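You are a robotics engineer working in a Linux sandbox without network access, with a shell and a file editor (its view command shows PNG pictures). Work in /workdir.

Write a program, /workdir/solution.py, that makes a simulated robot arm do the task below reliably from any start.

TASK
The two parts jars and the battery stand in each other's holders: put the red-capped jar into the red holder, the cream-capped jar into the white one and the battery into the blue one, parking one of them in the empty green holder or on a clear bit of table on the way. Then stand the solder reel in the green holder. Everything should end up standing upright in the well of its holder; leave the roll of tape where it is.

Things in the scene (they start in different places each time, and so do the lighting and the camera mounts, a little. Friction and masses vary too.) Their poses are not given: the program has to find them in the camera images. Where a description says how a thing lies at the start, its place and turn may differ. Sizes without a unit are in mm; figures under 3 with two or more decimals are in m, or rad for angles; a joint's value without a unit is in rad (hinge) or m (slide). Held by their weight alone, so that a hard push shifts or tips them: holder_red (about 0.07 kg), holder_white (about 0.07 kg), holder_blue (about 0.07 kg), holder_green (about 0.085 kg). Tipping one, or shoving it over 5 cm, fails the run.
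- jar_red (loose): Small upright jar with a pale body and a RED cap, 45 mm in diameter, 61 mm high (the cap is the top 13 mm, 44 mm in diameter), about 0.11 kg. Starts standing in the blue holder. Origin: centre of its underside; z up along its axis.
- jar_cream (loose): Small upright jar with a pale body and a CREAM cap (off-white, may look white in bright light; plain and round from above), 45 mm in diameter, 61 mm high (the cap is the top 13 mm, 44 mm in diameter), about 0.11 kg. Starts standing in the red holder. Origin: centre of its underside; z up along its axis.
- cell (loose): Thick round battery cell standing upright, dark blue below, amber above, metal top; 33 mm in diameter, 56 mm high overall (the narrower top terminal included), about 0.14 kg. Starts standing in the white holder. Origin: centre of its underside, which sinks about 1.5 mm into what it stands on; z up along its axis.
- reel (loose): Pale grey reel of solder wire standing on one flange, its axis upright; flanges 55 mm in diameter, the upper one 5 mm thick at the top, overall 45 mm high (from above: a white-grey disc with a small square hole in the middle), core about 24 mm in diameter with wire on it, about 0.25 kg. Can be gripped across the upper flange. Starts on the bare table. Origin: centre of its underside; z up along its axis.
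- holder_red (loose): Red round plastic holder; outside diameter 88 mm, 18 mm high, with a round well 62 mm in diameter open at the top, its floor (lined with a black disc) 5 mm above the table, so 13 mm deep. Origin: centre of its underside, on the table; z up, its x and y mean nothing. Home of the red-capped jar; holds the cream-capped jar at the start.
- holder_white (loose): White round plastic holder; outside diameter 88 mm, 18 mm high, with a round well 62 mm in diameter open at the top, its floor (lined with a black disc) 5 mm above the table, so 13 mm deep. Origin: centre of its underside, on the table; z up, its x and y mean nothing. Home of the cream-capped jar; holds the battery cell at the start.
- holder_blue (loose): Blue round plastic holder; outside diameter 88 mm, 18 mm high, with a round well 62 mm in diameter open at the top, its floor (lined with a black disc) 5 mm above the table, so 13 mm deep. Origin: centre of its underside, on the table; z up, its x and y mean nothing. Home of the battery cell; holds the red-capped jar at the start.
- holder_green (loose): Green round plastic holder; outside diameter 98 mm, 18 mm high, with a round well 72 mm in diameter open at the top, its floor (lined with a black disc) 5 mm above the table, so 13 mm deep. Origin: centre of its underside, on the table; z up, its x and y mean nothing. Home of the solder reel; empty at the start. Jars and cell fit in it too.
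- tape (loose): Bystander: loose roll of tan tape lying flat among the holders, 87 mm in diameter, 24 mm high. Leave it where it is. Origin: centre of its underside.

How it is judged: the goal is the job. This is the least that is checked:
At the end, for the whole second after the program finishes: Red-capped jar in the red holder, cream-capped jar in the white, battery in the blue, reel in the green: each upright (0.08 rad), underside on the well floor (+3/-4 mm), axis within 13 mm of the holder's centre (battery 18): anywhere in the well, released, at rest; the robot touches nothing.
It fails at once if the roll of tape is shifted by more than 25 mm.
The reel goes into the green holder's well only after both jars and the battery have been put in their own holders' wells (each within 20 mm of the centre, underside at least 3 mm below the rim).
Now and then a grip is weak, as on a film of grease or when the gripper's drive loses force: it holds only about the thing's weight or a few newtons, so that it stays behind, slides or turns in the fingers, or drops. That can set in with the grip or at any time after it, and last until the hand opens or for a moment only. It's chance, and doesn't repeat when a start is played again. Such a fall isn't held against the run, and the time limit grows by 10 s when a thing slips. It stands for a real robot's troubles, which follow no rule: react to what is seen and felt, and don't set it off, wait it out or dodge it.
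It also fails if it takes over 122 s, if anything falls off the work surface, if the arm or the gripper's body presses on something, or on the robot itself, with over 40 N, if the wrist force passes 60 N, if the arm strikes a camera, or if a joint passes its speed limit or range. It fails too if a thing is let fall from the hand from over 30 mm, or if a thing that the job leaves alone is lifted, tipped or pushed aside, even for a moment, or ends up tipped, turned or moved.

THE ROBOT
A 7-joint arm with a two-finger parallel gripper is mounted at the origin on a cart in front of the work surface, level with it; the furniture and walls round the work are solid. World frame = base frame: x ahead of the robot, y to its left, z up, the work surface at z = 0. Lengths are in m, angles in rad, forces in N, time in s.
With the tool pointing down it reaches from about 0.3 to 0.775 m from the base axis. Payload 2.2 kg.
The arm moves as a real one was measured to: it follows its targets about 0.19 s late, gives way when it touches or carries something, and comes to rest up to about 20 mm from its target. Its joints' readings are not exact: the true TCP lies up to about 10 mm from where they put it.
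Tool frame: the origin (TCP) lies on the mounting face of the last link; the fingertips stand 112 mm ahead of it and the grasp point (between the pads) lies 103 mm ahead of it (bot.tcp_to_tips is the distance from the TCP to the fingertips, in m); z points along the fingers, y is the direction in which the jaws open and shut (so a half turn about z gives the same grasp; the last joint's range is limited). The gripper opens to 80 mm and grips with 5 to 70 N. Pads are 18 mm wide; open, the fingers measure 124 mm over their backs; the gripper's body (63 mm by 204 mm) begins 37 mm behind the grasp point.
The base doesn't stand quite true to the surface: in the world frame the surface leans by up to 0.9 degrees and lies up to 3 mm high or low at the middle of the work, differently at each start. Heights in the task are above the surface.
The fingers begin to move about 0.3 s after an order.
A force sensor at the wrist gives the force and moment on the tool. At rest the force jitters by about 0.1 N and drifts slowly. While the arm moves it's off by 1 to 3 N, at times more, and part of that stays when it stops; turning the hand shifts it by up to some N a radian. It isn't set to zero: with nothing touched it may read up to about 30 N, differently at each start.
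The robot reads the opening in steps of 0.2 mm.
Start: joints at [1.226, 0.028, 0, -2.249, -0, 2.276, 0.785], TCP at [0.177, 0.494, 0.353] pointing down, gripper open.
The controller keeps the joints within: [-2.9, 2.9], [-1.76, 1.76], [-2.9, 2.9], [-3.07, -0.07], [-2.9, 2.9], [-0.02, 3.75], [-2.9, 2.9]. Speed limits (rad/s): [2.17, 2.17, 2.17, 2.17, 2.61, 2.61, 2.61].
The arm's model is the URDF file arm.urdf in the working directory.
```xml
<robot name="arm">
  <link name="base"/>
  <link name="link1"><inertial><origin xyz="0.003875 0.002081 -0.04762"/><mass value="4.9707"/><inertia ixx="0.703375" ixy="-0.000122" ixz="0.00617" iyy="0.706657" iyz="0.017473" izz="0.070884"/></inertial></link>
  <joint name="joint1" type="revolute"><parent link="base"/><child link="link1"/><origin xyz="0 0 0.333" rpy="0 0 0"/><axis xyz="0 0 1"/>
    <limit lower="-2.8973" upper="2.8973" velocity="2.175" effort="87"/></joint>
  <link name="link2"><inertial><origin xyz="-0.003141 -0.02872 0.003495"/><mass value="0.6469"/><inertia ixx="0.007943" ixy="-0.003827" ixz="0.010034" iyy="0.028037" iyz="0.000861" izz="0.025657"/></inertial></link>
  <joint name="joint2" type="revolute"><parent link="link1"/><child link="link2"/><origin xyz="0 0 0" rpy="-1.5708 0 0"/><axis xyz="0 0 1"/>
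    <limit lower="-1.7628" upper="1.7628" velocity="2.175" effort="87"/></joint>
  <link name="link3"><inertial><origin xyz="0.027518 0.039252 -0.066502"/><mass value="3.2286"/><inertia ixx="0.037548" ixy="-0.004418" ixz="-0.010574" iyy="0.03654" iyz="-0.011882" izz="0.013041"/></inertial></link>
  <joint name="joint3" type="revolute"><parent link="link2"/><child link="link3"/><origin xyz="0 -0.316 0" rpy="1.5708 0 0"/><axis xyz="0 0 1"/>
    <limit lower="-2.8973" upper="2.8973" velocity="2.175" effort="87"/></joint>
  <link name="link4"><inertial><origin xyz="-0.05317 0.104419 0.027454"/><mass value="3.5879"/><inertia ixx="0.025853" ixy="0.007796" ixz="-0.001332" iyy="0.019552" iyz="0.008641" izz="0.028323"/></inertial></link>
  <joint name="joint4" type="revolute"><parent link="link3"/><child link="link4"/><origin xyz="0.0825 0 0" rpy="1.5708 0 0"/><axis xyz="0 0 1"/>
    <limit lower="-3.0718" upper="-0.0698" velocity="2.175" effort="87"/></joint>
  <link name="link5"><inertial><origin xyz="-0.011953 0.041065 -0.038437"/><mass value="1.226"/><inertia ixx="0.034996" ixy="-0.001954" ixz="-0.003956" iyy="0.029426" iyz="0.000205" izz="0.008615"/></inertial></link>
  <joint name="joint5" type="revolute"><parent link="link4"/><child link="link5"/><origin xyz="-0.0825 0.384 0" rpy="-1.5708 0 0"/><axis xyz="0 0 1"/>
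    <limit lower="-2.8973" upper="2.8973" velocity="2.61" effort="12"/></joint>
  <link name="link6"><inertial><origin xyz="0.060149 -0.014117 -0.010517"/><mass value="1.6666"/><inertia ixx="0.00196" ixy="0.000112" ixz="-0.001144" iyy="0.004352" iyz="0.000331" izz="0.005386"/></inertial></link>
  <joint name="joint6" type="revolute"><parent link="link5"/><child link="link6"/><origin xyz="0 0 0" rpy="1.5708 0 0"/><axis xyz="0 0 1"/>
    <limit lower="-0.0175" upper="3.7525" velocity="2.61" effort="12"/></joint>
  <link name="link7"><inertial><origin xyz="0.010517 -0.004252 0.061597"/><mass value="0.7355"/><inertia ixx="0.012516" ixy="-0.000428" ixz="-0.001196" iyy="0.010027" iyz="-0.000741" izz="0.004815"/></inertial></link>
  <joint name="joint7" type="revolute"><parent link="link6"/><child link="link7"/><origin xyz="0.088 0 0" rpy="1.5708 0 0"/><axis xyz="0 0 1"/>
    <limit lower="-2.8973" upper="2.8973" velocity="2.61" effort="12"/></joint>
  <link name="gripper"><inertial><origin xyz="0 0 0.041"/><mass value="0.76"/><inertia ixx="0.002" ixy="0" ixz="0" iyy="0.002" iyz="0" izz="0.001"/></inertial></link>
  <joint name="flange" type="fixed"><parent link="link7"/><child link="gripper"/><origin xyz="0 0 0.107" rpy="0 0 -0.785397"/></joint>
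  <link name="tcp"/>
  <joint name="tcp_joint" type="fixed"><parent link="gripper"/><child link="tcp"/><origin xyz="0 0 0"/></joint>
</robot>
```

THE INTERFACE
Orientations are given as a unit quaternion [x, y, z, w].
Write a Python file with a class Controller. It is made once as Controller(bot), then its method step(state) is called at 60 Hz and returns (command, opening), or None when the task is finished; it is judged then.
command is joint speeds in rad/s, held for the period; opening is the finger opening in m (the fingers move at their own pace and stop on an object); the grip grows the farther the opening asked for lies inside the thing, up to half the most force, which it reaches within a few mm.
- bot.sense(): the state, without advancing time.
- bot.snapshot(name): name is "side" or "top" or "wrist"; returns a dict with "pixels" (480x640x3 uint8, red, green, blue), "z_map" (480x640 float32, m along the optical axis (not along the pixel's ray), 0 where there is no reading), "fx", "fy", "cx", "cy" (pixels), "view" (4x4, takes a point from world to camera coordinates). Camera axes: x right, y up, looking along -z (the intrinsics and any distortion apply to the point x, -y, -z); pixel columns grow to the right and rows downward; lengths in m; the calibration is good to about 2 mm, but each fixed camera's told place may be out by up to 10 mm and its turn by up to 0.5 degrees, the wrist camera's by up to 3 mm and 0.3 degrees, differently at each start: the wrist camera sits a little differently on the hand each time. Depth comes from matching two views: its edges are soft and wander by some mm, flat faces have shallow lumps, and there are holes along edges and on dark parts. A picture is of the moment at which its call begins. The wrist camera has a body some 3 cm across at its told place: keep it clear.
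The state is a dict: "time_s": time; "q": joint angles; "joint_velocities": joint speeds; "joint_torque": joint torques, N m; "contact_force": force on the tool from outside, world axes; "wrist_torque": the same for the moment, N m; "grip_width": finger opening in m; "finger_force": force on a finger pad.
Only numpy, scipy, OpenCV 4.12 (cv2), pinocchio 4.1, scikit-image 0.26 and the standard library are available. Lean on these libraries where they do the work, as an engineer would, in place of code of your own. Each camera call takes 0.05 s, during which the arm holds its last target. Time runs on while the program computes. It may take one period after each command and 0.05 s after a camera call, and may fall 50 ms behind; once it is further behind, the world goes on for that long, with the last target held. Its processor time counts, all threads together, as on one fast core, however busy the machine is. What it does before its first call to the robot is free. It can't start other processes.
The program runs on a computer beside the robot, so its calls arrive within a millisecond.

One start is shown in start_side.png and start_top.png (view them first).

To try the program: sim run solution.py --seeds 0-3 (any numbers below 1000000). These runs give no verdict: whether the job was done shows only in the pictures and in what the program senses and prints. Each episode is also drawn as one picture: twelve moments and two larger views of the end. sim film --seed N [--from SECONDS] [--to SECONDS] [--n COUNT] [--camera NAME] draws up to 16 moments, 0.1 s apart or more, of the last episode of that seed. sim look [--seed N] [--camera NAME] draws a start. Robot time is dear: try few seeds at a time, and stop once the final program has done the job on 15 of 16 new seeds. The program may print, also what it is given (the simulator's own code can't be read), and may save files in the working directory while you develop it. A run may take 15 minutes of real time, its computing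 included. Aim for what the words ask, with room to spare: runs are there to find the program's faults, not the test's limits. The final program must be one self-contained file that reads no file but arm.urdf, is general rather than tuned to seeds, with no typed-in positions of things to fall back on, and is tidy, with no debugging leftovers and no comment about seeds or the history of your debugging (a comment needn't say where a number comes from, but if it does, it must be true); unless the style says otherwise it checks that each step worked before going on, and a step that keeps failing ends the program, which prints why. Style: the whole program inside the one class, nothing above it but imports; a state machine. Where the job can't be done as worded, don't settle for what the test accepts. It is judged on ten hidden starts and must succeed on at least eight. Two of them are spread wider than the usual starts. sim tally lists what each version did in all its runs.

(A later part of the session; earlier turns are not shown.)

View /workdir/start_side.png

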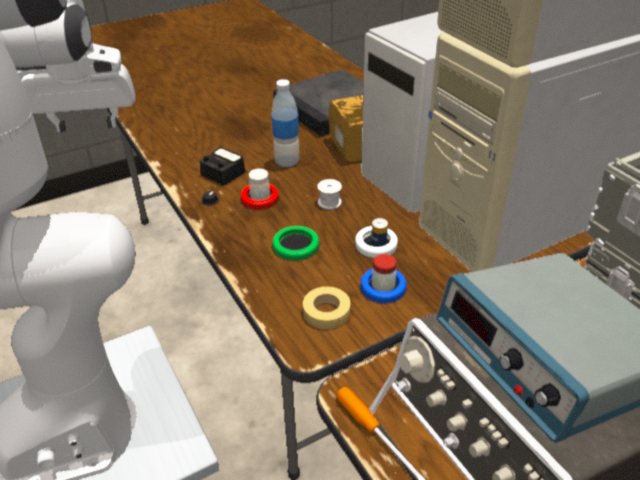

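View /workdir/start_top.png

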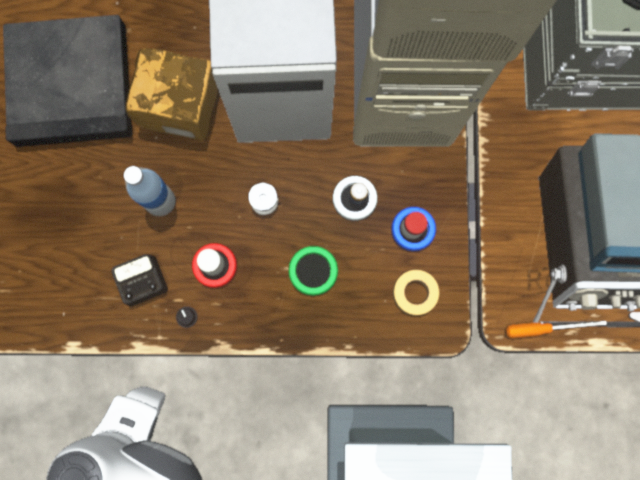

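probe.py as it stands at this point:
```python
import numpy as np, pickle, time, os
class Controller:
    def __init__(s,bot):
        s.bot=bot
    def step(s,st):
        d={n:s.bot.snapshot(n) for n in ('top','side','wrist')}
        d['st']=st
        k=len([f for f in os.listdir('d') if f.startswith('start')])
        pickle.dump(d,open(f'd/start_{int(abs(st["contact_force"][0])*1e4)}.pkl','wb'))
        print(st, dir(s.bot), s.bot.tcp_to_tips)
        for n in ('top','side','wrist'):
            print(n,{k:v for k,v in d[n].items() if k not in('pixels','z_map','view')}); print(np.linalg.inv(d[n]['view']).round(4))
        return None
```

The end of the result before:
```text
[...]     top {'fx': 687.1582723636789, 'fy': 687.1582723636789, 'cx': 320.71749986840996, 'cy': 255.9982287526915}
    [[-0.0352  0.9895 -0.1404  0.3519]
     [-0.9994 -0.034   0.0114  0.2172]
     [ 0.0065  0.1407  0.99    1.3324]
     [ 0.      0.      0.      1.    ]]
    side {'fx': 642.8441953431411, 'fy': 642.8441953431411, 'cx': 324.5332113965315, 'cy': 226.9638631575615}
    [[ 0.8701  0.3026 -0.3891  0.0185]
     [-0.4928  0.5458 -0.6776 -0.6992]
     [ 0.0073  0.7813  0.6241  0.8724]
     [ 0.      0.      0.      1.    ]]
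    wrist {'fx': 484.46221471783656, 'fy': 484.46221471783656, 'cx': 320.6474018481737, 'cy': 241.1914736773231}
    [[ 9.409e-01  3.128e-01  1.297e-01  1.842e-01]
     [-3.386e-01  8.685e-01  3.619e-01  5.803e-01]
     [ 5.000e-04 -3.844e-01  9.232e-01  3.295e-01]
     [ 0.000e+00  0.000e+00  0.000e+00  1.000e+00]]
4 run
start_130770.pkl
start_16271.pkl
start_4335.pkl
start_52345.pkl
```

```bash
cd /workdir; cat > an.py <<'E'
import numpy as np,pickle,glob,cv2,pinocchio as pin
np.set_printoptions(precision=4,suppress=True,linewidth=150)
M=pin.buildModelFromUrdf('arm.urdf');D=M.createData();fid=M.getFrameId('tcp')
def fk(q):
    pin.framesForwardKinematics(M,D,q);return D.oMf[fid].homogeneous.copy()
def cloud(s):
    v,u=np.mgrid[:480,:640];z=s['z_map']
    p=np.stack([(u-s['cx'])/s['fx']*z,-(v-s['cy'])/s['fy']*z,-z],-1)
    T=np.linalg.inv(s['view']);return p@T[:3,:3].T+T[:3,3]
def cm(z,lo,hi,ok):
    i=cv2.applyColorMap(np.clip((z-lo)/(hi-lo)*255,0,255).astype(np.uint8),cv2.COLORMAP_TURBO);i[~ok]=0;return i
if __name__=='__main__':
    d=pickle.load(open('d/start_130770.pkl','rb'))
    T=fk(d['st']['q']);print(T);C=np.linalg.inv(T)@np.linalg.inv(d['wrist']['view']);print(C)
    t=d['top'];P=cloud(t);ok=t['z_map']>0
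    s=d['side'];S=cloud(s)
    w=d['wrist']
    a=cv2.resize(cm(P[...,2],-.01,.07,ok)[120:360,100:500],None,fx=3.2,fy=3.2,interpolation=0)
    b=np.hstack([cm(S[...,2],-.01,.4,s['z_map']>0),cm(P[...,2],0,.7,ok)])
    c=np.hstack([cm(w['z_map'],0,.4,w['z_map']>0),w['pixels'][...,::-1]])
    cv2.imwrite('m.png',np.vstack([a,b,c]))
    for uv in [(355,190),(420,203),(286,244),(200,280),(282,320),(123,200),(270,80),(270,150),(400,60),(400,150),(600,200),(550,200),(465,250),(250,370),(135,300)]: print(uv,P[uv[1],uv[0]])
E
python an.py
```

View /workdir/m.png

```text
[[ 0.338   0.9411 -0.0012  0.1776]
 [ 0.9411 -0.338  -0.0034  0.4944]
 [-0.0036 -0.     -1.      0.3514]
 [ 0.      0.      0.      1.    ]]
[[-0.0007  0.9245  0.3811  0.0832]
 [ 1.      0.0008 -0.0002 -0.0228]
 [-0.0005  0.3811 -0.9245  0.0216]
 [ 0.      0.      0.      1.    ]]
(355, 190) [0.6623 0.1315 0.0356]
(420, 203) [0.6282 0.0104 0.0552]
(286, 244) [0.5667 0.2691 0.0017]
(200, 280) [0.4958 0.4297 0.0526]
(282, 320) [0.4157 0.2783 0.0572]
(123, 200) [0.6177 0.5316 0.2047]
(270, 80) [0.7601 0.2725 0.3496]
(270, 150) [0.741  0.2924 0.0571]
(400, 60) [0.7271 0.0949 0.4815]
(400, 150) [0.7284 0.0453 0.0717]
(600, 200) [ 0.581  -0.2488  0.2504]
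(550, 200) [ 0.6158 -0.2212  0.101 ]
(465, 250) [0.3519 0.2172 1.3324]
(250, 370) [ 0.3254  0.345  -0.0021]
(135, 300) [0.4639 0.5547 0.0376]
```

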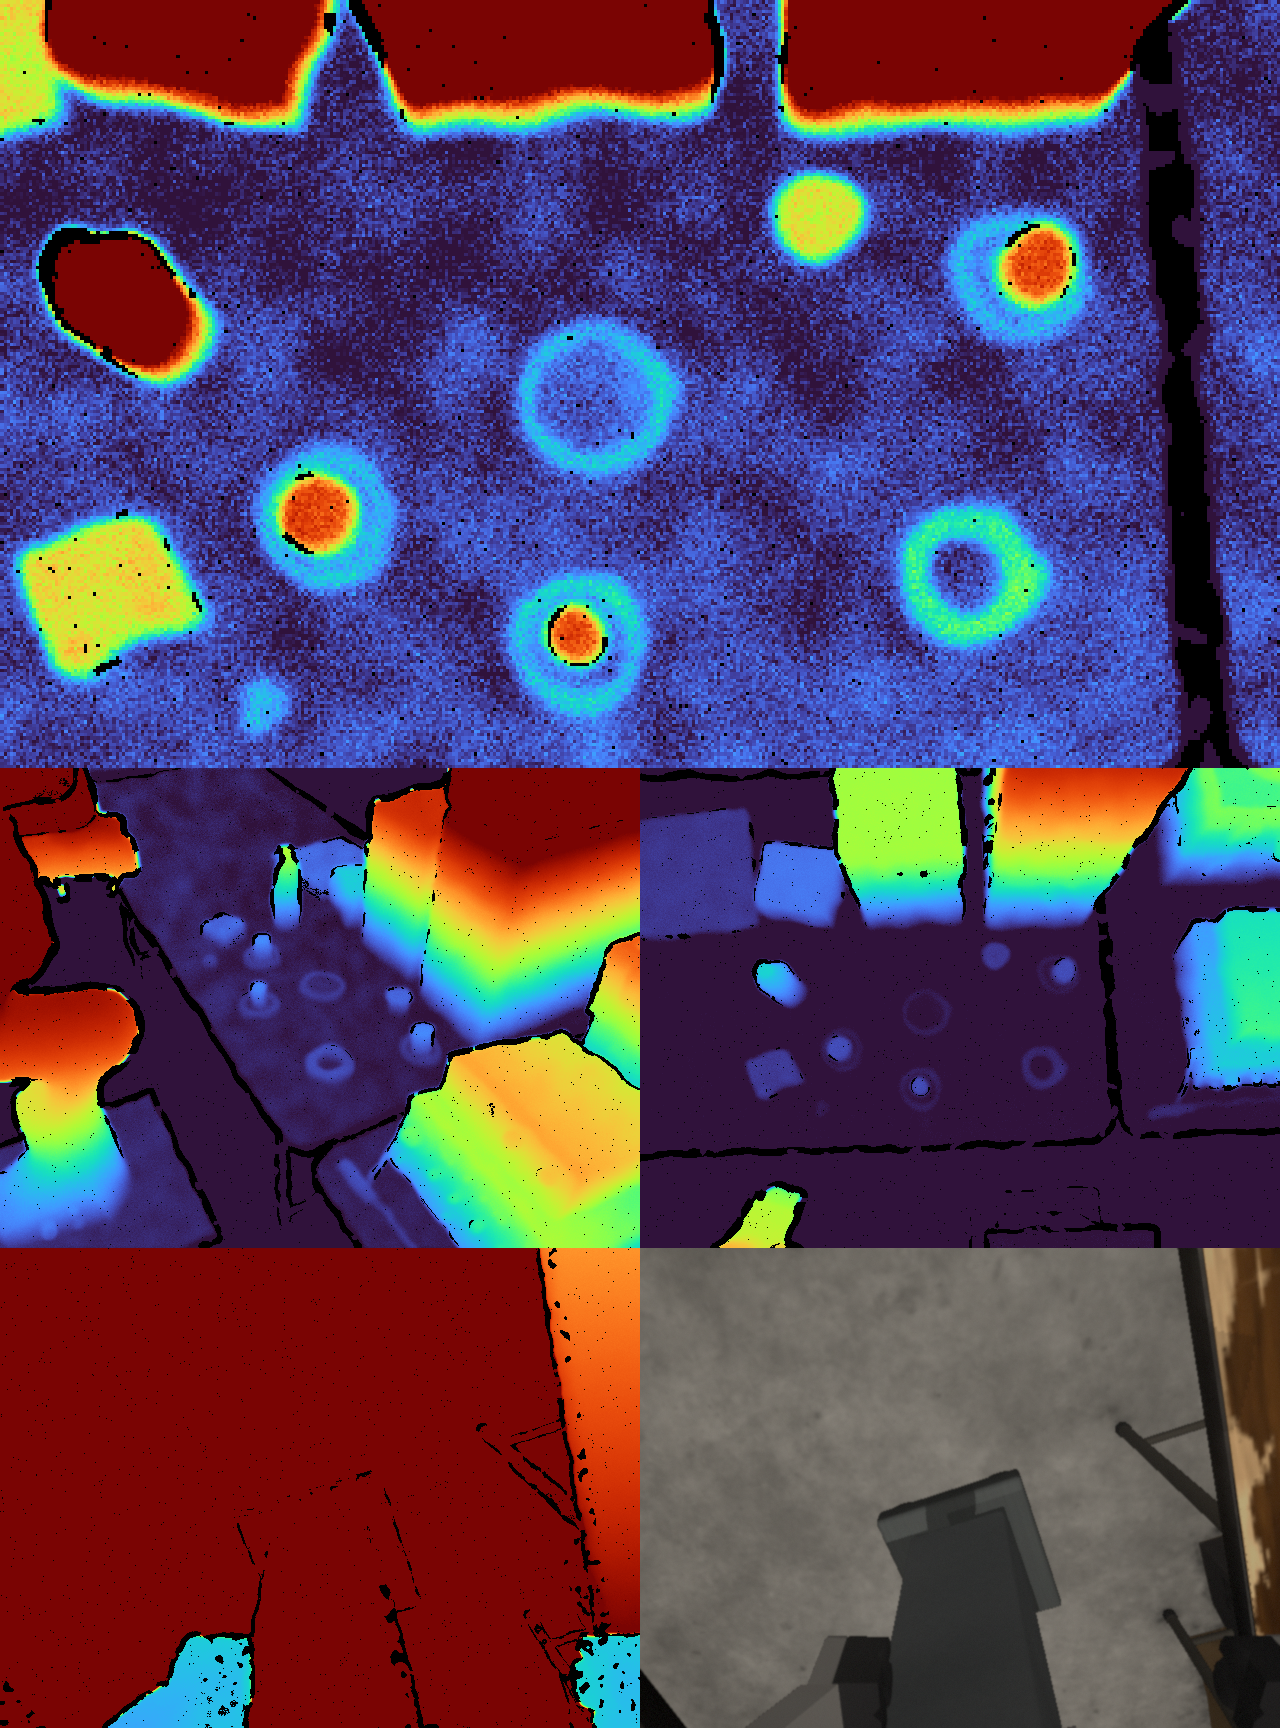

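```bash
cd /workdir; cat > probe.py <<'E'
import numpy as np, pickle, pinocchio as pin
class Controller:
    def __init__(s,bot):
        s.bot=bot; s.M=pin.buildModelFromUrdf('arm.urdf');s.D=s.M.createData();s.f=s.M.getFrameId('tcp')
        s.g=s.run(); s.log=[]; s.snaps=[]; s.open=.08
    def ik(s,p,yaw,q):
        c,n=np.cos(yaw),np.sin(yaw);R=np.array([[c,n,0],[n,-c,0],[0,0,-1.]]);p=np.array(p)+[0,0,.103];q=q.copy()
        for i in range(20):
            pin.framesForwardKinematics(s.M,s.D,q);T=s.D.oMf[s.f]
            e=np.r_[p-T.translation,pin.log3(R@T.rotation.T)]
            if np.abs(e).max()<1e-5:break
            J=pin.computeFrameJacobian(s.M,s.D,q,s.f,pin.LOCAL_WORLD_ALIGNED);J[:,2]=0
            q+=np.linalg.pinv(J)@e
        return q
    def move(s,b,T,w=1.):
        a=s.cur;b=np.array(b);n=int(T*60)
        for i in range(1,n+1):
            u=i/n;u=u**3*(10-15*u+6*u*u);x=a+(b-a)*u
            q=s.ik(x[:3],x[3],s.qc);v=(q-s.qc)*60;s.qc=q;yield v
        s.cur=b
        for i in range(int(w*60)):yield np.zeros(7)
    def snap(s,c='wrist'):
        d=s.bot.snapshot(c);d['q']=s.st['q'];s.snaps.append(d)
    def run(s):
        s.qc=np.array([1.226, 0.028, 0, -2.249, -0, 2.276, 0.785]);s.cur=np.array([.177,.494,.25,1.226])
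        yield from s.move([.45,.25,.30,np.pi],2.5);s.snap();s.snap('top');s.snap('side')
        for p in [(.4958,.4297),(.4157,.2783),(.5667,.22),(.6282,.0104),(.64,.1315)]:
            yield from s.move([*p,.15,np.pi],1.5);s.snap()
            yield from s.move([*p,.10,np.pi],.8);s.snap()
        s.snap('side')
        for d in (.002,.002,.002,-.002,-.002,-.002):
            yield from s.move(s.cur+[-d,d,0,0],.1,.6)
        s.open=0.
        yield from s.move(s.cur,.1,1.5);s.snap()
        s.open=.08
        yield from s.move(s.cur,.1,1.5)
    def step(s,st):
        s.st=st
        if not s.log: s.qc=st['q']
        q0=s.qc.copy()
        v=next(s.g,None)
        s.log.append((st,s.qc.copy(),s.open))
        if v is None:
            pickle.dump((s.log,s.snaps),open('d/probe.pkl','wb'));return None
        return v,s.open
E
sim run probe.py --seeds 4
cat > an2.py <<'E'
from an import *
log,sn=pickle.load(open('d/probe.pkl','rb'))
I=[s['pixels'][...,::-1] for s in sn]; I+= [I[0]*0]*(15-len(I))
cv2.imwrite('m.png',np.vstack([np.hstack(I[i:i+3]) for i in range(0,15,3)]))
for st,qc,o in log[::12]:
    print('%.2f'%st['time_s'],((st['q']-qc)*1e3).round(1),((fk(st['q'])@[0,0,.103,1]-fk(qc)@[0,0,.103,1])[:3]*1e3).round(1),st['contact_force'].round(1),o,round(st['grip_width'],4),round(st['finger_force'],1))
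E
python an2.py; python -c "import matplotlib"
```

View /workdir/m.png

```text
seed 4: ran (34.53 s, 0.07 s of it while the program computed)
  peaks (forces smoothed over 0.04 s; joint_speed as a share of its limit): {'wrist_N': 1.05, 'joint_speed': 0.76}
seed 4 drawn, picture: /workdir/pics/film_5_4.png
1 run
0.00 [-0.8  4.6  0.1  2.1  0.  -1.1 -0.7] [ 0.4  0.1 -1.6] [-13.1  -1.1  -3.9] 0.08 0.0804 0.0
0.20 [ 2.8  7.1  0.1  4.5  0.  -1.  13.8] [-1.1  1.4 -1.9] [-13.   -1.1  -4.1] 0.08 0.0804 0.0
0.40 [22.2 20.3  0.1 16.7  0.  -0.  85. ] [-9.2  8.7 -3.4] [-13.5  -0.9  -3.8] 0.08 0.0801 0.0
0.60 [ 52.7  47.1   0.1  40.3   0.    2.9 181.4] [-20.6  22.1  -6.7] [-13.2  -0.9  -3.8] 0.08 0.0799 0.0
0.80 [ 77.7  77.2  -0.3  61.2   0.    9.9 275.4] [-27.2  35.2 -12.1] [-12.2  -0.8  -2.8] 0.08 0.0799 0.0
1.00 [ 99.6  86.2  -2.4  61.6   0.   22.  354.1] [-31.1  43.9 -14.7] [-12.6  -1.4  -5.2] 0.08 0.0799 0.0
1.20 [114.4  74.4  -4.5  43.1   0.   36.6 404.1] [-32.8  47.7 -14.8] [-12.6  -1.7  -5. ] 0.08 0.0799 0.0
1.40 [117.   51.4  -6.   17.5   0.   41.1 414.7] [-32.3  45.9 -14. ] [-10.5  -2.1  -5.7] 0.08 0.0799 0.0
1.60 [105.9  25.7  -6.8 -10.8   0.   45.1 383.3] [-29.6  39.4 -13.6] [-10.9  -2.3  -3.7] 0.08 0.0799 0.0
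1.80 [ 84.6   2.5  -6.9 -40.3  -0.   51.9 316.3] [-26.3  28.8 -14.7] [-9.3 -2.4 -4.5] 0.08 0.0799 0.0
2.00 [ 59.  -14.8  -6.9 -50.3   0.   47.1 226.9] [-20.7  18.  -11. ] [-9.5 -2.1 -3. ] 0.08 0.0799 0.0
2.20 [ 34.5 -22.6  -6.9 -46.5   0.   38.8 132.8] [-13.8   8.3  -6.1] [-9.4 -1.3 -3.5] 0.08 0.0799 0.0
2.40 [ 16.5 -15.6  -6.9 -34.7   0.   33.6  56.5] [-6.6  2.  -4.7] [-9.1 -1.6 -4.5] 0.08 0.0799 0.0
2.60 [ 10.7  -7.7  -6.9 -26.4   0.   31.5  23.3] [-3.2  0.5 -5.2] [-9.8 -0.7 -4.1] 0.08 0.0799 0.0
2.80 [ 10.7  -5.9  -6.9 -24.7   0.   31.   18.6] [-2.8  0.7 -5.4] [-9.8 -0.9 -3.7] 0.08 0.0799 0.0
3.00 [ 10.7  -5.9  -6.9 -24.4   0.   30.7  17.9] [-2.8  0.7 -5.3] [-9.8 -0.8 -4. ] 0.08 0.0799 0.0
3.20 [ 10.7  -5.9  -6.9 -24.4   0.   30.7  17.8] [-2.8  0.7 -5.3] [-9.8 -0.9 -3.9] 0.08 0.0799 0.0
3.40 [ 10.7  -5.9  -6.9 -24.4  -0.   30.7  17.8] [-2.8  0.7 -5.3] [-9.6 -0.9 -4. ] 0.08 0.0799 0.0
3.75 [  9.6  -8.1  -6.9 -25.3  -0.   29.4  16.7] [-3.  -0.  -4.7] [-9.4 -0.8 -3.6] 0.08 0.0799 0.0
3.95 [ -6.5 -41.   -6.9 -39.5   0.    9.9   0.6] [ -5.7 -11.2   4.3] [-9.9 -1.  -3.7] 0.08 0.0799 0.0
4.15 [ -39.6 -109.4   -4.   -73.     0.   -35.1  -38.3] [-12.4 -34.4  22.3] [-10.3  -2.6  -3.6] 0.08 0.0799 0.0
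4.35 [ -56.3 -173.5   -3.1 -120.     0.   -59.8  -72.4] [-19.1 -52.2  38.4] [-9.9 -1.8 -4.3] 0.08 0.0799 0.0
4.55 [ -52.3 -194.3   -1.  -160.1    0.   -40.9  -70.4] [-22.  -55.   41.6] [-9.6 -0.3 -5.1] 0.08 0.0799 0.0
4.75 [ -36.2 -161.6    0.  -157.9    0.   -15.9  -55.1] [-20.4 -45.1  31.6] [-8.4 -1.8 -3.5] 0.08 0.0799 0.0
4.95 [ -17.1  -90.9    0.1 -105.6    0.    -3.9  -37. ] [-15.1 -27.   13.4] [-10.1   0.   -4.5] 0.08 0.0799 0.0
5.15 [ -3.5 -22.4   0.1 -39.9   0.   -3.3 -24.1] [ -8.5 -10.3  -2.5] [-9.4  0.7 -4.7] 0.08 0.0799 0.0
5.35 [ -1.7  -0.5   0.1 -14.    0.   -3.3 -22.2] [-4.1 -5.  -5.9] [-9.7 -1.  -4.4] 0.08 0.0799 0.0
5.55 [ -1.7  -0.2   0.1  -9.8   0.   -3.3 -22.2] [-2.8 -3.9 -4.3] [-9.5 -1.  -3.8] 0.08 0.0799 0.0
5.75 [ -1.7  -0.2   0.1  -9.4   0.   -3.3 -22.1] [-2.7 -3.8 -4.1] [-9.4 -1.  -4.2] 0.08 0.0799 0.0
5.95 [ -1.7  -0.2   0.1  -9.4   0.   -3.3 -22.1] [-2.7 -3.8 -4.1] [-9.6 -0.9 -4.2] 0.08 0.0799 0.0
6.15 [ -1.7  -0.2   0.1  -9.4   0.   -3.3 -22.1] [-2.7 -3.8 -4.1] [-9.3 -0.7 -4.3] 0.08 0.0799 0.0
6.40 [ -1.7 -10.6   0.1  -8.2  -0.  -14.9 -22.2] [-2.7 -3.8  2.2] [-9.4 -1.2 -3.9] 0.08 0.0799 0.0
6.60 [ -1.7 -40.6   0.1  -6.5   0.  -50.7 -22.1] [-3.3 -4.3 19.4] [-9.4 -0.8 -3.3] 0.08 0.0799 0.0
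6.80 [ -1.7 -44.1   0.1  -7.9   0.  -54.1 -22.1] [-3.2 -4.3 20.9] [-9.9 -0.  -4.3] 0.08 0.0799 0.0
7.00 [ -1.8 -11.7   0.1  -8.6   0.  -24.  -22.1] [-3.9 -4.9  2.1] [-9.  -1.2 -4.4] 0.08 0.0799 0.0
7.20 [ -1.8   2.5   0.1  -8.2   0.  -12.6 -22.1] [-4.5 -5.3 -6. ] [-9.2 -1.1 -4.3] 0.08 0.0799 0.0
7.40 [ -1.7   2.5   0.1  -4.5   0.  -12.6 -22.1] [-3.2 -4.3 -4.5] [-9.1 -0.8 -3.8] 0.08 0.0799 0.0
7.60 [ -1.7   2.5   0.1  -3.7   0.  -12.6 -22.1] [-3.  -4.  -4.2] [-9.3 -0.9 -4.3] 0.08 0.0799 0.0
7.80 [ -1.7   2.5   0.1  -3.7   0.  -12.6 -22.1] [-3.  -4.  -4.2] [-9.4 -0.7 -4.2] 0.08 0.0799 0.0
8.00 [ -1.7   2.5   0.1  -3.7  -0.  -12.6 -22.1] [-3.  -4.  -4.2] [-9.5 -0.9 -4.4] 0.08 0.0799 0.0
8.25 [  0.5  14.5   0.1  13.9   0.  -18.3 -19.8] [-1.1 -0.4 -5.4] [-9.3 -0.8 -4.3] 0.08 0.0799 0.0
8.45 [ 11.4  68.8   0.1  92.5   0.  -42.7  -8.9] [  7.8  16.3 -11. ] [-9.4 -0.5 -4.2] 0.08 0.0799 0.0
8.65 [ 26.3 146.9   0.  192.5   0.  -65.8  12.5] [ 20.9  38.7 -21.7] [-8.8 -0.5 -4.6] 0.08 0.0799 0.0
8.85 [ 35.  188.5  -0.1 234.6   0.  -68.1  40. ] [ 30.   49.8 -27.5] [-9.6  0.4 -4.5] 0.08 0.0799 0.0
9.05 [ 35.  180.2  -0.4 215.    0.  -59.8  46.4] [ 31.   46.9 -24.7] [-10.4  -0.7  -3.1] 0.08 0.0799 0.0
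9.25 [ 25.5 134.   -0.5 153.3   0.  -47.4  38.2] [ 23.3  32.4 -17.8] [-8.9 -2.  -4.5] 0.08 0.0799 0.0
9.45 [ 12.2  73.5  -0.5  81.8   0.  -37.1  25.1] [ 11.4  15.  -10.4] [-9.3 -1.6 -3.6] 0.08 0.0799 0.0
9.65 [  6.3  36.   -0.5  39.5   0.  -30.9  18.8] [ 3.2  5.7 -6.2] [-9.2 -1.6 -3.5] 0.08 0.0799 0.0
9.85 [  6.3  30.6  -0.5  31.6   0.  -28.   18.8] [ 1.4  4.5 -6.1] [-9.4 -1.4 -4.2] 0.08 0.0799 0.0
10.05 [  6.3  30.6  -0.5  31.1   0.  -27.6  18.8] [ 1.3  4.4 -6.3] [-9.6 -1.1 -3.9] 0.08 0.0799 0.0
10.25 [  6.3  30.6  -0.5  31.1   0.  -27.5  18.8] [ 1.3  4.4 -6.3] [-9.3 -1.  -4. ] 0.08 0.0799 0.0
10.45 [  6.3  30.6  -0.5  31.1   0.  -27.5  18.8] [ 1.3  4.4 -6.3] [-9.5 -1.1 -4.1] 0.08 0.0799 0.0
10.70 [  6.3  27.9  -0.5  31.3   0.  -30.6  18.8] [ 1.3  4.4 -5.1] [-9.3 -1.  -3.9] 0.08 0.0799 0.0
10.90 [  6.3  -5.3  -0.5  31.2   0.  -61.8  18.8] [1.1 4.2 8.7] [-9.7 -0.6 -3.7] 0.08 0.0799 0.0
11.10 [  6.3 -51.1  -0.5  15.8   0.  -85.1  18.8] [-1.1  2.8 23.9] [-9.8 -0.5 -3.4] 0.08 0.0799 0.0
11.30 [  6.3 -37.   -0.5   5.3   0.  -59.1  18.8] [-2.8  1.6 15.2] [-9.9 -1.1 -4.2] 0.08 0.0799 0.0
11.50 [  6.3   2.3  -0.5   5.2   0.  -25.   18.8] [-4.2  0.6 -1.6] [-8.6 -1.1 -5.1] 0.08 0.0799 0.0
11.70 [  6.3   8.5  -0.5   5.2   0.  -20.1  18.8] [-4.6  0.4 -4.3] [-9.5 -0.8 -4.5] 0.08 0.0799 0.0
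11.90 [  6.3   8.5  -0.5   5.2   0.  -19.8  18.8] [-4.5  0.4 -4.2] [-9.2 -1.1 -4.2] 0.08 0.0799 0.0
12.10 [  6.3   8.5  -0.5   5.2   0.  -19.8  18.8] [-4.5  0.4 -4.2] [-9.3 -1.  -4.1] 0.08 0.0799 0.0
12.30 [  6.3   8.5  -0.5   5.2   0.  -19.8  18.8] [-4.5  0.4 -4.2] [-9.2 -1.1 -4. ] 0.08 0.0799 0.0
12.55 [  7.4   8.3  -0.5   3.9   0.  -18.8  19.9] [-5.2  0.7 -4.4] [-9.  -1.  -4.1] 0.08 0.0799 0.0
12.75 [ 23.4   3.9  -0.5 -15.6   0.   -3.3  35.2] [-14.4   4.2  -7.5] [-9.9 -0.9 -3.9] 0.08 0.0799 0.0
12.95 [ 50.2  -9.9  -0.5 -58.8   0.   36.5  60.3] [-30.3  11.1 -12. ] [-10.4  -1.1  -4.2] 0.08 0.0799 0.0
13.15 [  63.9  -33.6   -0.6 -108.6    0.    83.7   73.8] [-41.6  15.3 -13.7] [-10.   -1.4  -4.8] 0.08 0.0799 0.0
13.35 [  59.3  -52.7   -1.4 -133.4    0.    92.7   69.6] [-44.2  14.2 -12.7] [-11.8  -0.2  -3.1] 0.08 0.0799 0.0
13.55 [  42.   -55.1   -1.7 -123.7    0.    81.4   53.5] [-36.1   9.8  -9.2] [-8.9 -1.4 -3.6] 0.08 0.0799 0.0
13.75 [ 21.  -38.3  -1.7 -83.3   0.   57.8  33.6] [-21.1   3.9  -5.4] [-9.5 -2.2 -4. ] 0.08 0.0799 0.0
13.95 [  6.3 -15.2  -1.7 -38.5   0.   35.7  19.4] [-7.3  0.1 -3.2] [-9.2 -1.3 -4. ] 0.08 0.0799 0.0
14.15 [  4.4  -4.3  -1.7 -22.8   0.   30.2  17.3] [-3.4  0.4 -4. ] [-9.3 -1.2 -3.8] 0.08 0.0799 0.0
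14.35 [  4.4  -2.8  -1.7 -21.5   0.   30.   17.3] [-3.1  0.5 -4.4] [-9.5 -0.8 -4. ] 0.08 0.0799 0.0
14.55 [  4.4  -2.8  -1.7 -21.3   0.   29.8  17.3] [-3.1  0.6 -4.3] [-9.5 -0.7 -4. ] 0.08 0.0799 0.0
14.75 [  4.4  -2.8  -1.7 -21.2   0.   29.8  17.3] [-3.1  0.6 -4.3] [-9.4 -1.  -3.9] 0.08 0.0799 0.0
14.95 [  4.4  -2.8  -1.7 -21.2   0.   29.8  17.3] [-3.1  0.6 -4.3] [-9.5 -1.  -3.9] 0.08 0.0799 0.0
15.20 [  4.4 -14.2  -1.7 -20.1   0.   17.1  17.3] [-3.1  0.6  2. ] [-9.4 -1.3 -3.8] 0.08 0.0799 0.0
15.40 [  4.4 -45.7  -1.7 -18.4   0.  -23.2  17.3] [-4.3  0.1 18.4] [-9.3 -1.7 -3.3] 0.08 0.0799 0.0
15.60 [  4.4 -53.3  -1.7 -19.7   0.  -49.4  17.3] [-7.9 -1.3 20.3] [-9.4 -0.5 -3.3] 0.08 0.0799 0.0
15.80 [  4.4 -19.7  -1.7 -17.5   0.  -23.5  17.2] [-8.6 -1.6  3.2] [-9.9 -0.7 -4.5] 0.08 0.0799 0.0
16.00 [  4.4   0.2  -1.7  -9.8   0.  -14.1  17.1] [-7.7 -1.3 -5. ] [-9.7 -1.3 -4.6] 0.08 0.0799 0.0
16.20 [  4.4   0.7  -1.7  -5.5   0.  -14.1  17.1] [-6.  -0.6 -3.8] [-10.2  -1.   -4.2] 0.08 0.0799 0.0
16.40 [  4.4   0.7  -1.7  -4.8   0.  -14.1  17.1] [-5.6 -0.5 -3.5] [-9.9 -1.3 -3.9] 0.08 0.0799 0.0
16.60 [  4.4   0.7  -1.7  -4.8   0.  -14.1  17.1] [-5.6 -0.5 -3.5] [-10.   -1.3  -4.2] 0.08 0.0799 0.0
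16.80 [  4.4   0.7  -1.7  -4.8   0.  -14.2  17.1] [-5.6 -0.5 -3.5] [-10.   -1.4  -4.3] 0.08 0.0799 0.0
17.05 [ 13.    4.1  -1.7  -2.9   0.  -12.7  25.6] [-7.1  4.6 -4.7] [-9.7 -1.3 -4. ] 0.08 0.0799 0.0
17.25 [47.6 18.5 -1.7  3.8  0.  -4.7 58.1] [-12.6  24.9 -10.1] [-9.5 -0.9 -4. ] 0.08 0.0799 0.0
17.45 [83.5 38.  -2.1  7.4  0.  14.4 91.9] [-16.   46.5 -18.9] [-9.8 -0.5 -5.3] 0.08 0.0799 0.0
17.65 [ 97.   42.   -4.1  -7.1   0.   45.3 104.4] [-14.4  54.6 -24.4] [-8.7 -1.7 -3.9] 0.08 0.0799 0.0
17.85 [ 82.8  28.   -4.9 -29.3   0.   64.2  91.7] [-11.2  46.8 -23.3] [-9.7 -1.6 -3.9] 0.08 0.0799 0.0
18.05 [ 50.7  14.7  -5.  -33.    0.   55.8  61.4] [ -7.2  28.  -17.6] [-9.4 -2.2 -2.8] 0.08 0.0799 0.0
18.25 [ 17.2  11.6  -5.  -19.1   0.   39.5  29. ] [ -2.4   7.5 -11.6] [-9.5 -2.5 -4.7] 0.08 0.0799 0.0
18.45 [ 3.6 11.5 -5.  -9.3  0.  30.1 15.2] [ 0.2 -0.9 -8.4] [-9.9 -1.4 -3.6] 0.08 0.0799 0.0
18.65 [ 3.6 11.5 -4.8 -8.8 -0.  29.4 15.1] [ 0.2 -0.8 -8.3] [-9.7 -1.3 -3.9] 0.08 0.0799 0.0
18.85 [ 3.6 11.5 -4.8 -8.8  0.  29.4 15.1] [ 0.2 -0.8 -8.3] [-9.8 -1.1 -3.9] 0.08 0.0799 0.0
19.05 [ 3.6 11.5 -4.8 -8.8  0.  29.3 15.1] [ 0.2 -0.8 -8.3] [-9.6 -1.3 -3.9] 0.08 0.0799 0.0
19.25 [ 3.6 11.5 -4.8 -8.8  0.  29.3 15.1] [ 0.2 -0.8 -8.3] [-9.7 -1.  -3.8] 0.08 0.0799 0.0
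19.50 [ 3.6  9.4 -4.8 -8.5  0.  27.  15.1] [ 0.2 -0.8 -7. ] [-9.7 -1.  -3.8] 0.08 0.0799 0.0
19.70 [  3.6 -15.7  -4.8  -6.4   0.   -0.3  15.1] [ 0.2 -0.8  7.2] [-9.8 -1.5 -3.9] 0.08 0.0799 0.0
19.90 [  3.6 -45.1  -4.8  -6.4   0.  -41.8  15.1] [-2.1 -0.8 22.1] [-8.9 -1.2 -3. ] 0.08 0.0799 0.0
20.10 [  3.6 -31.4  -4.8  -7.9  -0.  -43.2  15.1] [-5.6 -0.9 12.8] [-9.2 -1.1 -4.1] 0.08 0.0799 0.0
20.30 [  3.6  -1.7  -4.8  -8.    0.  -18.2  15.1] [-7.1 -1.  -3.6] [-9.5 -1.7 -4.3] 0.08 0.0799 0.0
20.50 [  3.6   2.3  -4.8  -6.2  -0.  -15.5  15.1] [-6.7 -1.  -5.2] [-9.6 -1.2 -3.5] 0.08 0.0799 0.0
20.70 [  3.6   2.3  -4.8  -3.7   0.  -15.5  15.1] [-5.5 -0.9 -4.2] [-9.5 -1.  -4.2] 0.08 0.0799 0.0
20.90 [  3.6   2.3  -4.8  -3.6   0.  -15.5  15.1] [-5.5 -0.9 -4.2] [-9.6 -1.2 -3.8] 0.08 0.0799 0.0
21.10 [  3.6   2.3  -4.8  -3.6   0.  -15.5  15.1] [-5.5 -0.9 -4.2] [-9.6 -1.  -3.8] 0.08 0.0799 0.0
21.35 [  2.8   2.6  -4.8  -3.8   0.  -15.1  14.3] [-5.5 -1.5 -4.4] [-9.7 -1.2 -4. ] 0.08 0.0799 0.0
21.55 [-9.2  6.5 -4.4 -6.9  0.  -7.8  2.3] [-6.1 -8.8 -7.4] [-10.   -1.1  -4. ] 0.08 0.0799 0.0
21.75 [-33.8  15.1  -1.4 -13.3   0.   11.5 -28.3] [ -6.1 -22.4 -13.7] [-10.3  -1.5  -4.2] 0.08 0.0799 0.0
21.95 [-50.1  24.2   0.  -22.1   0.   41.7 -62.7] [ -4.  -32.1 -20.5] [-10.4  -1.4  -3. ] 0.08 0.0799 0.0
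22.15 [-49.8  27.5   0.9 -30.1   0.   64.  -66.6] [ -1.6 -31.8 -24.2] [-8.6 -0.7 -4.5] 0.08 0.0799 0.0
22.35 [-36.3  21.6   1.1 -29.8   0.   59.2 -54.8] [ -0.9 -23.2 -21.1] [-8.4 -0.7 -4.8] 0.08 0.0799 0.0
22.55 [-17.8  16.5   1.1 -19.8   0.   45.1 -37.2] [  0.1 -11.  -15. ] [-9.1 -0.6 -3.9] 0.08 0.0799 0.0
22.75 [ -4.1  16.1   1.1  -7.6   0.   33.1 -23.8] [  1.1  -1.8 -10.7] [-10.   -0.4  -3.6] 0.08 0.0799 0.0
22.95 [ -2.5  16.1   1.1  -4.9   0.   30.5 -21.9] [ 1.5 -0.6 -9.8] [-9.3 -0.9 -4.2] 0.08 0.0799 0.0
23.15 [ -2.5  16.1   1.1  -4.9  -0.   30.3 -21.9] [ 1.5 -0.6 -9.9] [-9.4 -1.4 -3.7] 0.08 0.0799 0.0
23.35 [ -2.5  16.1   1.1  -4.9   0.   30.3 -21.9] [ 1.5 -0.6 -9.9] [-9.4 -1.3 -3.8] 0.08 0.0799 0.0
23.55 [ -2.5  16.1   1.1  -4.9  -0.   30.3 -21.9] [ 1.5 -0.6 -9.9] [-9.4 -1.2 -3.8] 0.08 0.0799 0.0
23.75 [ -2.5  16.1   1.1  -4.9   0.   30.3 -21.9] [ 1.5 -0.6 -9.9] [-9.6 -1.2 -3.9] 0.08 0.0799 0.0
24.00 [ -2.5   5.6   1.1  -3.6   0.   18.6 -21.9] [ 1.5 -0.6 -3.5] [-9.5 -1.3 -3.7] 0.08 0.0799 0.0
24.20 [ -2.5 -28.1   1.1  -1.9   0.  -18.6 -21.8] [ 1.1 -0.7 15.9] [-9.3 -1.  -3.5] 0.08 0.0799 0.0
24.40 [ -2.5 -39.7   1.1  -3.4   0.  -49.5 -21.8] [-2.9 -1.5 20.2] [-9.3 -1.2 -4.1] 0.08 0.0799 0.0
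24.60 [ -2.5 -10.8   1.1  -4.1   0.  -28.7 -21.8] [-5.1 -2.   2.9] [-9.4 -0.2 -5.3] 0.08 0.0799 0.0
24.80 [ -2.5   4.3   1.1  -4.1   0.  -16.6 -21.8] [-6.  -2.2 -5.9] [-9.2 -0.9 -4.4] 0.08 0.0799 0.0
25.00 [ -2.5   4.4   1.1  -2.2   0.  -16.6 -21.8] [-5.2 -2.  -5.1] [-9.9 -0.9 -3.7] 0.08 0.0799 0.0
25.20 [ -2.5   4.4   1.1  -1.7   0.  -16.6 -21.8] [-5.  -1.9 -4.9] [-9.6 -1.  -4.1] 0.08 0.0799 0.0
25.40 [ -2.5   4.4   1.1  -1.7   0.  -16.6 -21.8] [-5.  -2.  -4.9] [-9.5 -1.  -4.3] 0.08 0.0799 0.0
25.60 [ -2.7   4.5   1.1  -1.5  -0.  -16.7 -21.9] [-4.9 -2.  -4.9] [-9.7 -1.  -3.9] 0.08 0.0799 0.0
25.90 [ -6.1   8.3   1.1   5.3   0.  -19.7 -24.9] [-3.  -3.9 -4.9] [-9.4 -1.1 -4. ] 0.08 0.0799 0.0
26.10 [ -5.5   8.3   1.1   5.3  -0.  -19.7 -23.9] [-3.1 -3.6 -4.9] [-9.6 -0.7 -4. ] 0.08 0.0799 0.0
26.30 [ -5.4   8.3   1.1   5.3   0.  -19.7 -23.8] [-3.1 -3.5 -4.9] [-9.2 -0.5 -3.9] 0.08 0.0799 0.0
26.50 [ -9.   12.1   1.1  12.3   0.  -22.7 -27.4] [-1.1 -5.5 -4.9] [-9.4 -0.7 -4.2] 0.08 0.0799 0.0
26.70 [ -6.6  12.1   1.1  12.3   0.  -22.7 -24.7] [-1.4 -3.9 -4.9] [-9.4 -0.9 -4.1] 0.08 0.0799 0.0
26.90 [ -4.8  12.1   1.1  12.3   0.  -22.7 -23.3] [-1.6 -2.8 -4.9] [-9.8 -0.7 -4. ] 0.08 0.0799 0.0
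27.10 [ -4.9  12.3   1.1  12.5   0.  -22.8 -23.5] [-1.6 -2.9 -4.9] [-9.7 -0.6 -4. ] 0.08 0.0799 0.0
27.30 [ -8.   16.    1.1  19.1   0.  -25.8 -26.1] [ 0.3 -4.5 -4.9] [-9.6 -0.8 -3.9] 0.08 0.0799 0.0
27.50 [ -5.3  16.    1.1  19.1  -0.  -25.8 -23.7] [-0.1 -2.8 -4.9] [-9.4 -1.  -3.8] 0.08 0.0799 0.0
27.70 [ -4.9  16.    1.1  19.1   0.  -25.8 -23.4] [-0.1 -2.5 -4.9] [-9.6 -0.8 -3.8] 0.08 0.0799 0.0
27.90 [ -1.2  12.2   1.1  12.3   0.  -22.7 -19.7] [-2.1 -0.5 -4.9] [-9.5 -1.1 -3.8] 0.08 0.0799 0.0
28.10 [ -1.2  12.1   1.1  12.3   0.  -22.7 -19.7] [-2.1 -0.5 -4.9] [-9.4 -1.2 -3.6] 0.08 0.0799 0.0
28.30 [ -1.2  12.1   1.1  12.3   0.  -22.7 -19.7] [-2.1 -0.5 -4.9] [-9.5 -1.4 -4. ] 0.08 0.0799 0.0
28.50 [ -1.1  12.    1.1  12.    0.  -22.6 -19.6] [-2.2 -0.5 -4.9] [-9.2 -1.3 -3.9] 0.08 0.0799 0.0
28.70 [  2.3   8.3   1.1   5.3  -0.  -19.7 -16.1] [-4.1  1.4 -4.9] [-9.4 -1.3 -3.8] 0.08 0.0799 0.0
28.90 [  1.8   8.3   1.1   5.3   0.  -19.7 -16.1] [-4.   1.1 -4.9] [-9.5 -1.1 -4. ] 0.08 0.0799 0.0
29.10 [  1.7   8.3   1.1   5.3   0.  -19.7 -16.1] [-4.   1.  -4.9] [-9.5 -1.1 -3.7] 0.08 0.0799 0.0
29.30 [  5.3   4.3   1.1  -1.7   0.  -16.6 -12.5] [-6.   3.  -4.9] [-9.6 -1.4 -3.9] 0.08 0.0799 0.0
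29.50 [  3.1   4.3   1.   -1.7   0.  -16.6 -12.5] [-5.7  1.6 -4.9] [-9.7 -1.1 -4.2] 0.08 0.0799 0.0
29.70 [  1.5   4.3   1.   -1.7   0.  -16.6 -12.5] [-5.5  0.6 -4.9] [-9.8 -1.1 -4.2] 0.08 0.0799 0.0
29.90 [  1.5   4.3   1.1  -1.7   0.  -16.6 -12.5] [-5.5  0.6 -4.9] [-10.   -1.4  -4.2] 0.0 0.0799 0.0
30.10 [  1.5   4.3   1.   -1.7  -0.  -16.6 -12.5] [-5.5  0.6 -4.9] [-9.8 -1.  -4.3] 0.0 0.0799 0.0
30.30 [  1.5   4.3   1.1  -1.7  -0.  -16.6 -12.5] [-5.5  0.6 -4.9] [-9.7 -1.2 -4.4] 0.0 0.0738 0.0
30.50 [  1.5   4.3   1.1  -1.7   0.  -16.6 -12.5] [-5.5  0.6 -4.9] [-9.8 -1.1 -4.6] 0.0 0.0544 0.0
30.70 [  1.5   4.3   1.1  -1.7   0.  -16.6 -12.5] [-5.5  0.6 -4.9] [-9.8 -1.  -4.4] 0.0 0.0343 0.0
30.90 [  1.5   4.3   1.1  -1.7   0.  -16.6 -12.5] [-5.5  0.6 -4.9] [-9.6 -0.9 -4.3] 0.0 0.0144 0.0
31.10 [  1.5   4.4   1.1  -1.7   0.  -16.6 -12.5] [-5.5  0.6 -4.9] [-9.6 -1.1 -4.5] 0.0 0.0005 0.0
31.30 [  1.5   4.3   1.   -1.7   0.  -16.6 -12.5] [-5.5  0.6 -4.9] [-9.7 -0.9 -4.7] 0.0 0.0005 0.0
31.50 [  1.5   4.3   1.1  -1.7   0.  -16.6 -12.5] [-5.5  0.6 -4.9] [-9.7 -1.1 -4.5] 0.08 0.0005 0.0
31.75 [  1.5   4.4   1.1  -1.7   0.  -16.6 -12.5] [-5.5  0.6 -4.9] [-9.7 -1.1 -4.7] 0.08 0.0005 0.0
31.95 [  1.5   4.3   1.1  -1.7   0.  -16.6 -12.5] [-5.5  0.6 -4.9] [-9.8 -1.1 -4.4] 0.08 0.0066 0.0
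32.15 [  1.5   4.3   1.1  -1.7   0.  -16.6 -12.5] [-5.5  0.6 -4.9] [-9.7 -1.2 -4.8] 0.08 0.0261 0.0
32.35 [  1.5   4.3   1.   -1.7   0.  -16.6 -12.5] [-5.5  0.6 -4.9] [-9.8 -1.2 -4.6] 0.08 0.0461 0.0
32.55 [  1.5   4.3   1.1  -1.7   0.  -16.6 -12.5] [-5.5  0.6 -4.9] [-10.   -1.   -4.6] 0.08 0.066 0.0
32.75 [  1.5   4.3   1.1  -1.7   0.  -16.6 -12.5] [-5.5  0.6 -4.9] [-9.7 -1.2 -4.5] 0.08 0.0795 0.0
32.95 [  1.5   4.3   1.1  -1.7   0.  -16.6 -12.5] [-5.5  0.6 -4.9] [-9.7 -1.2 -4.6] 0.08 0.0799 0.0
33.15 [  1.5   4.3   1.1  -1.7   0.  -16.6 -12.5] [-5.5  0.6 -4.9] [-9.9 -1.1 -4.5] 0.08 0.0799 0.0
Traceback (most recent call last):
  File "<string>", line 1, in <module>
    import matplotlib
ModuleNotFoundError: No module named 'matplotlib'
```

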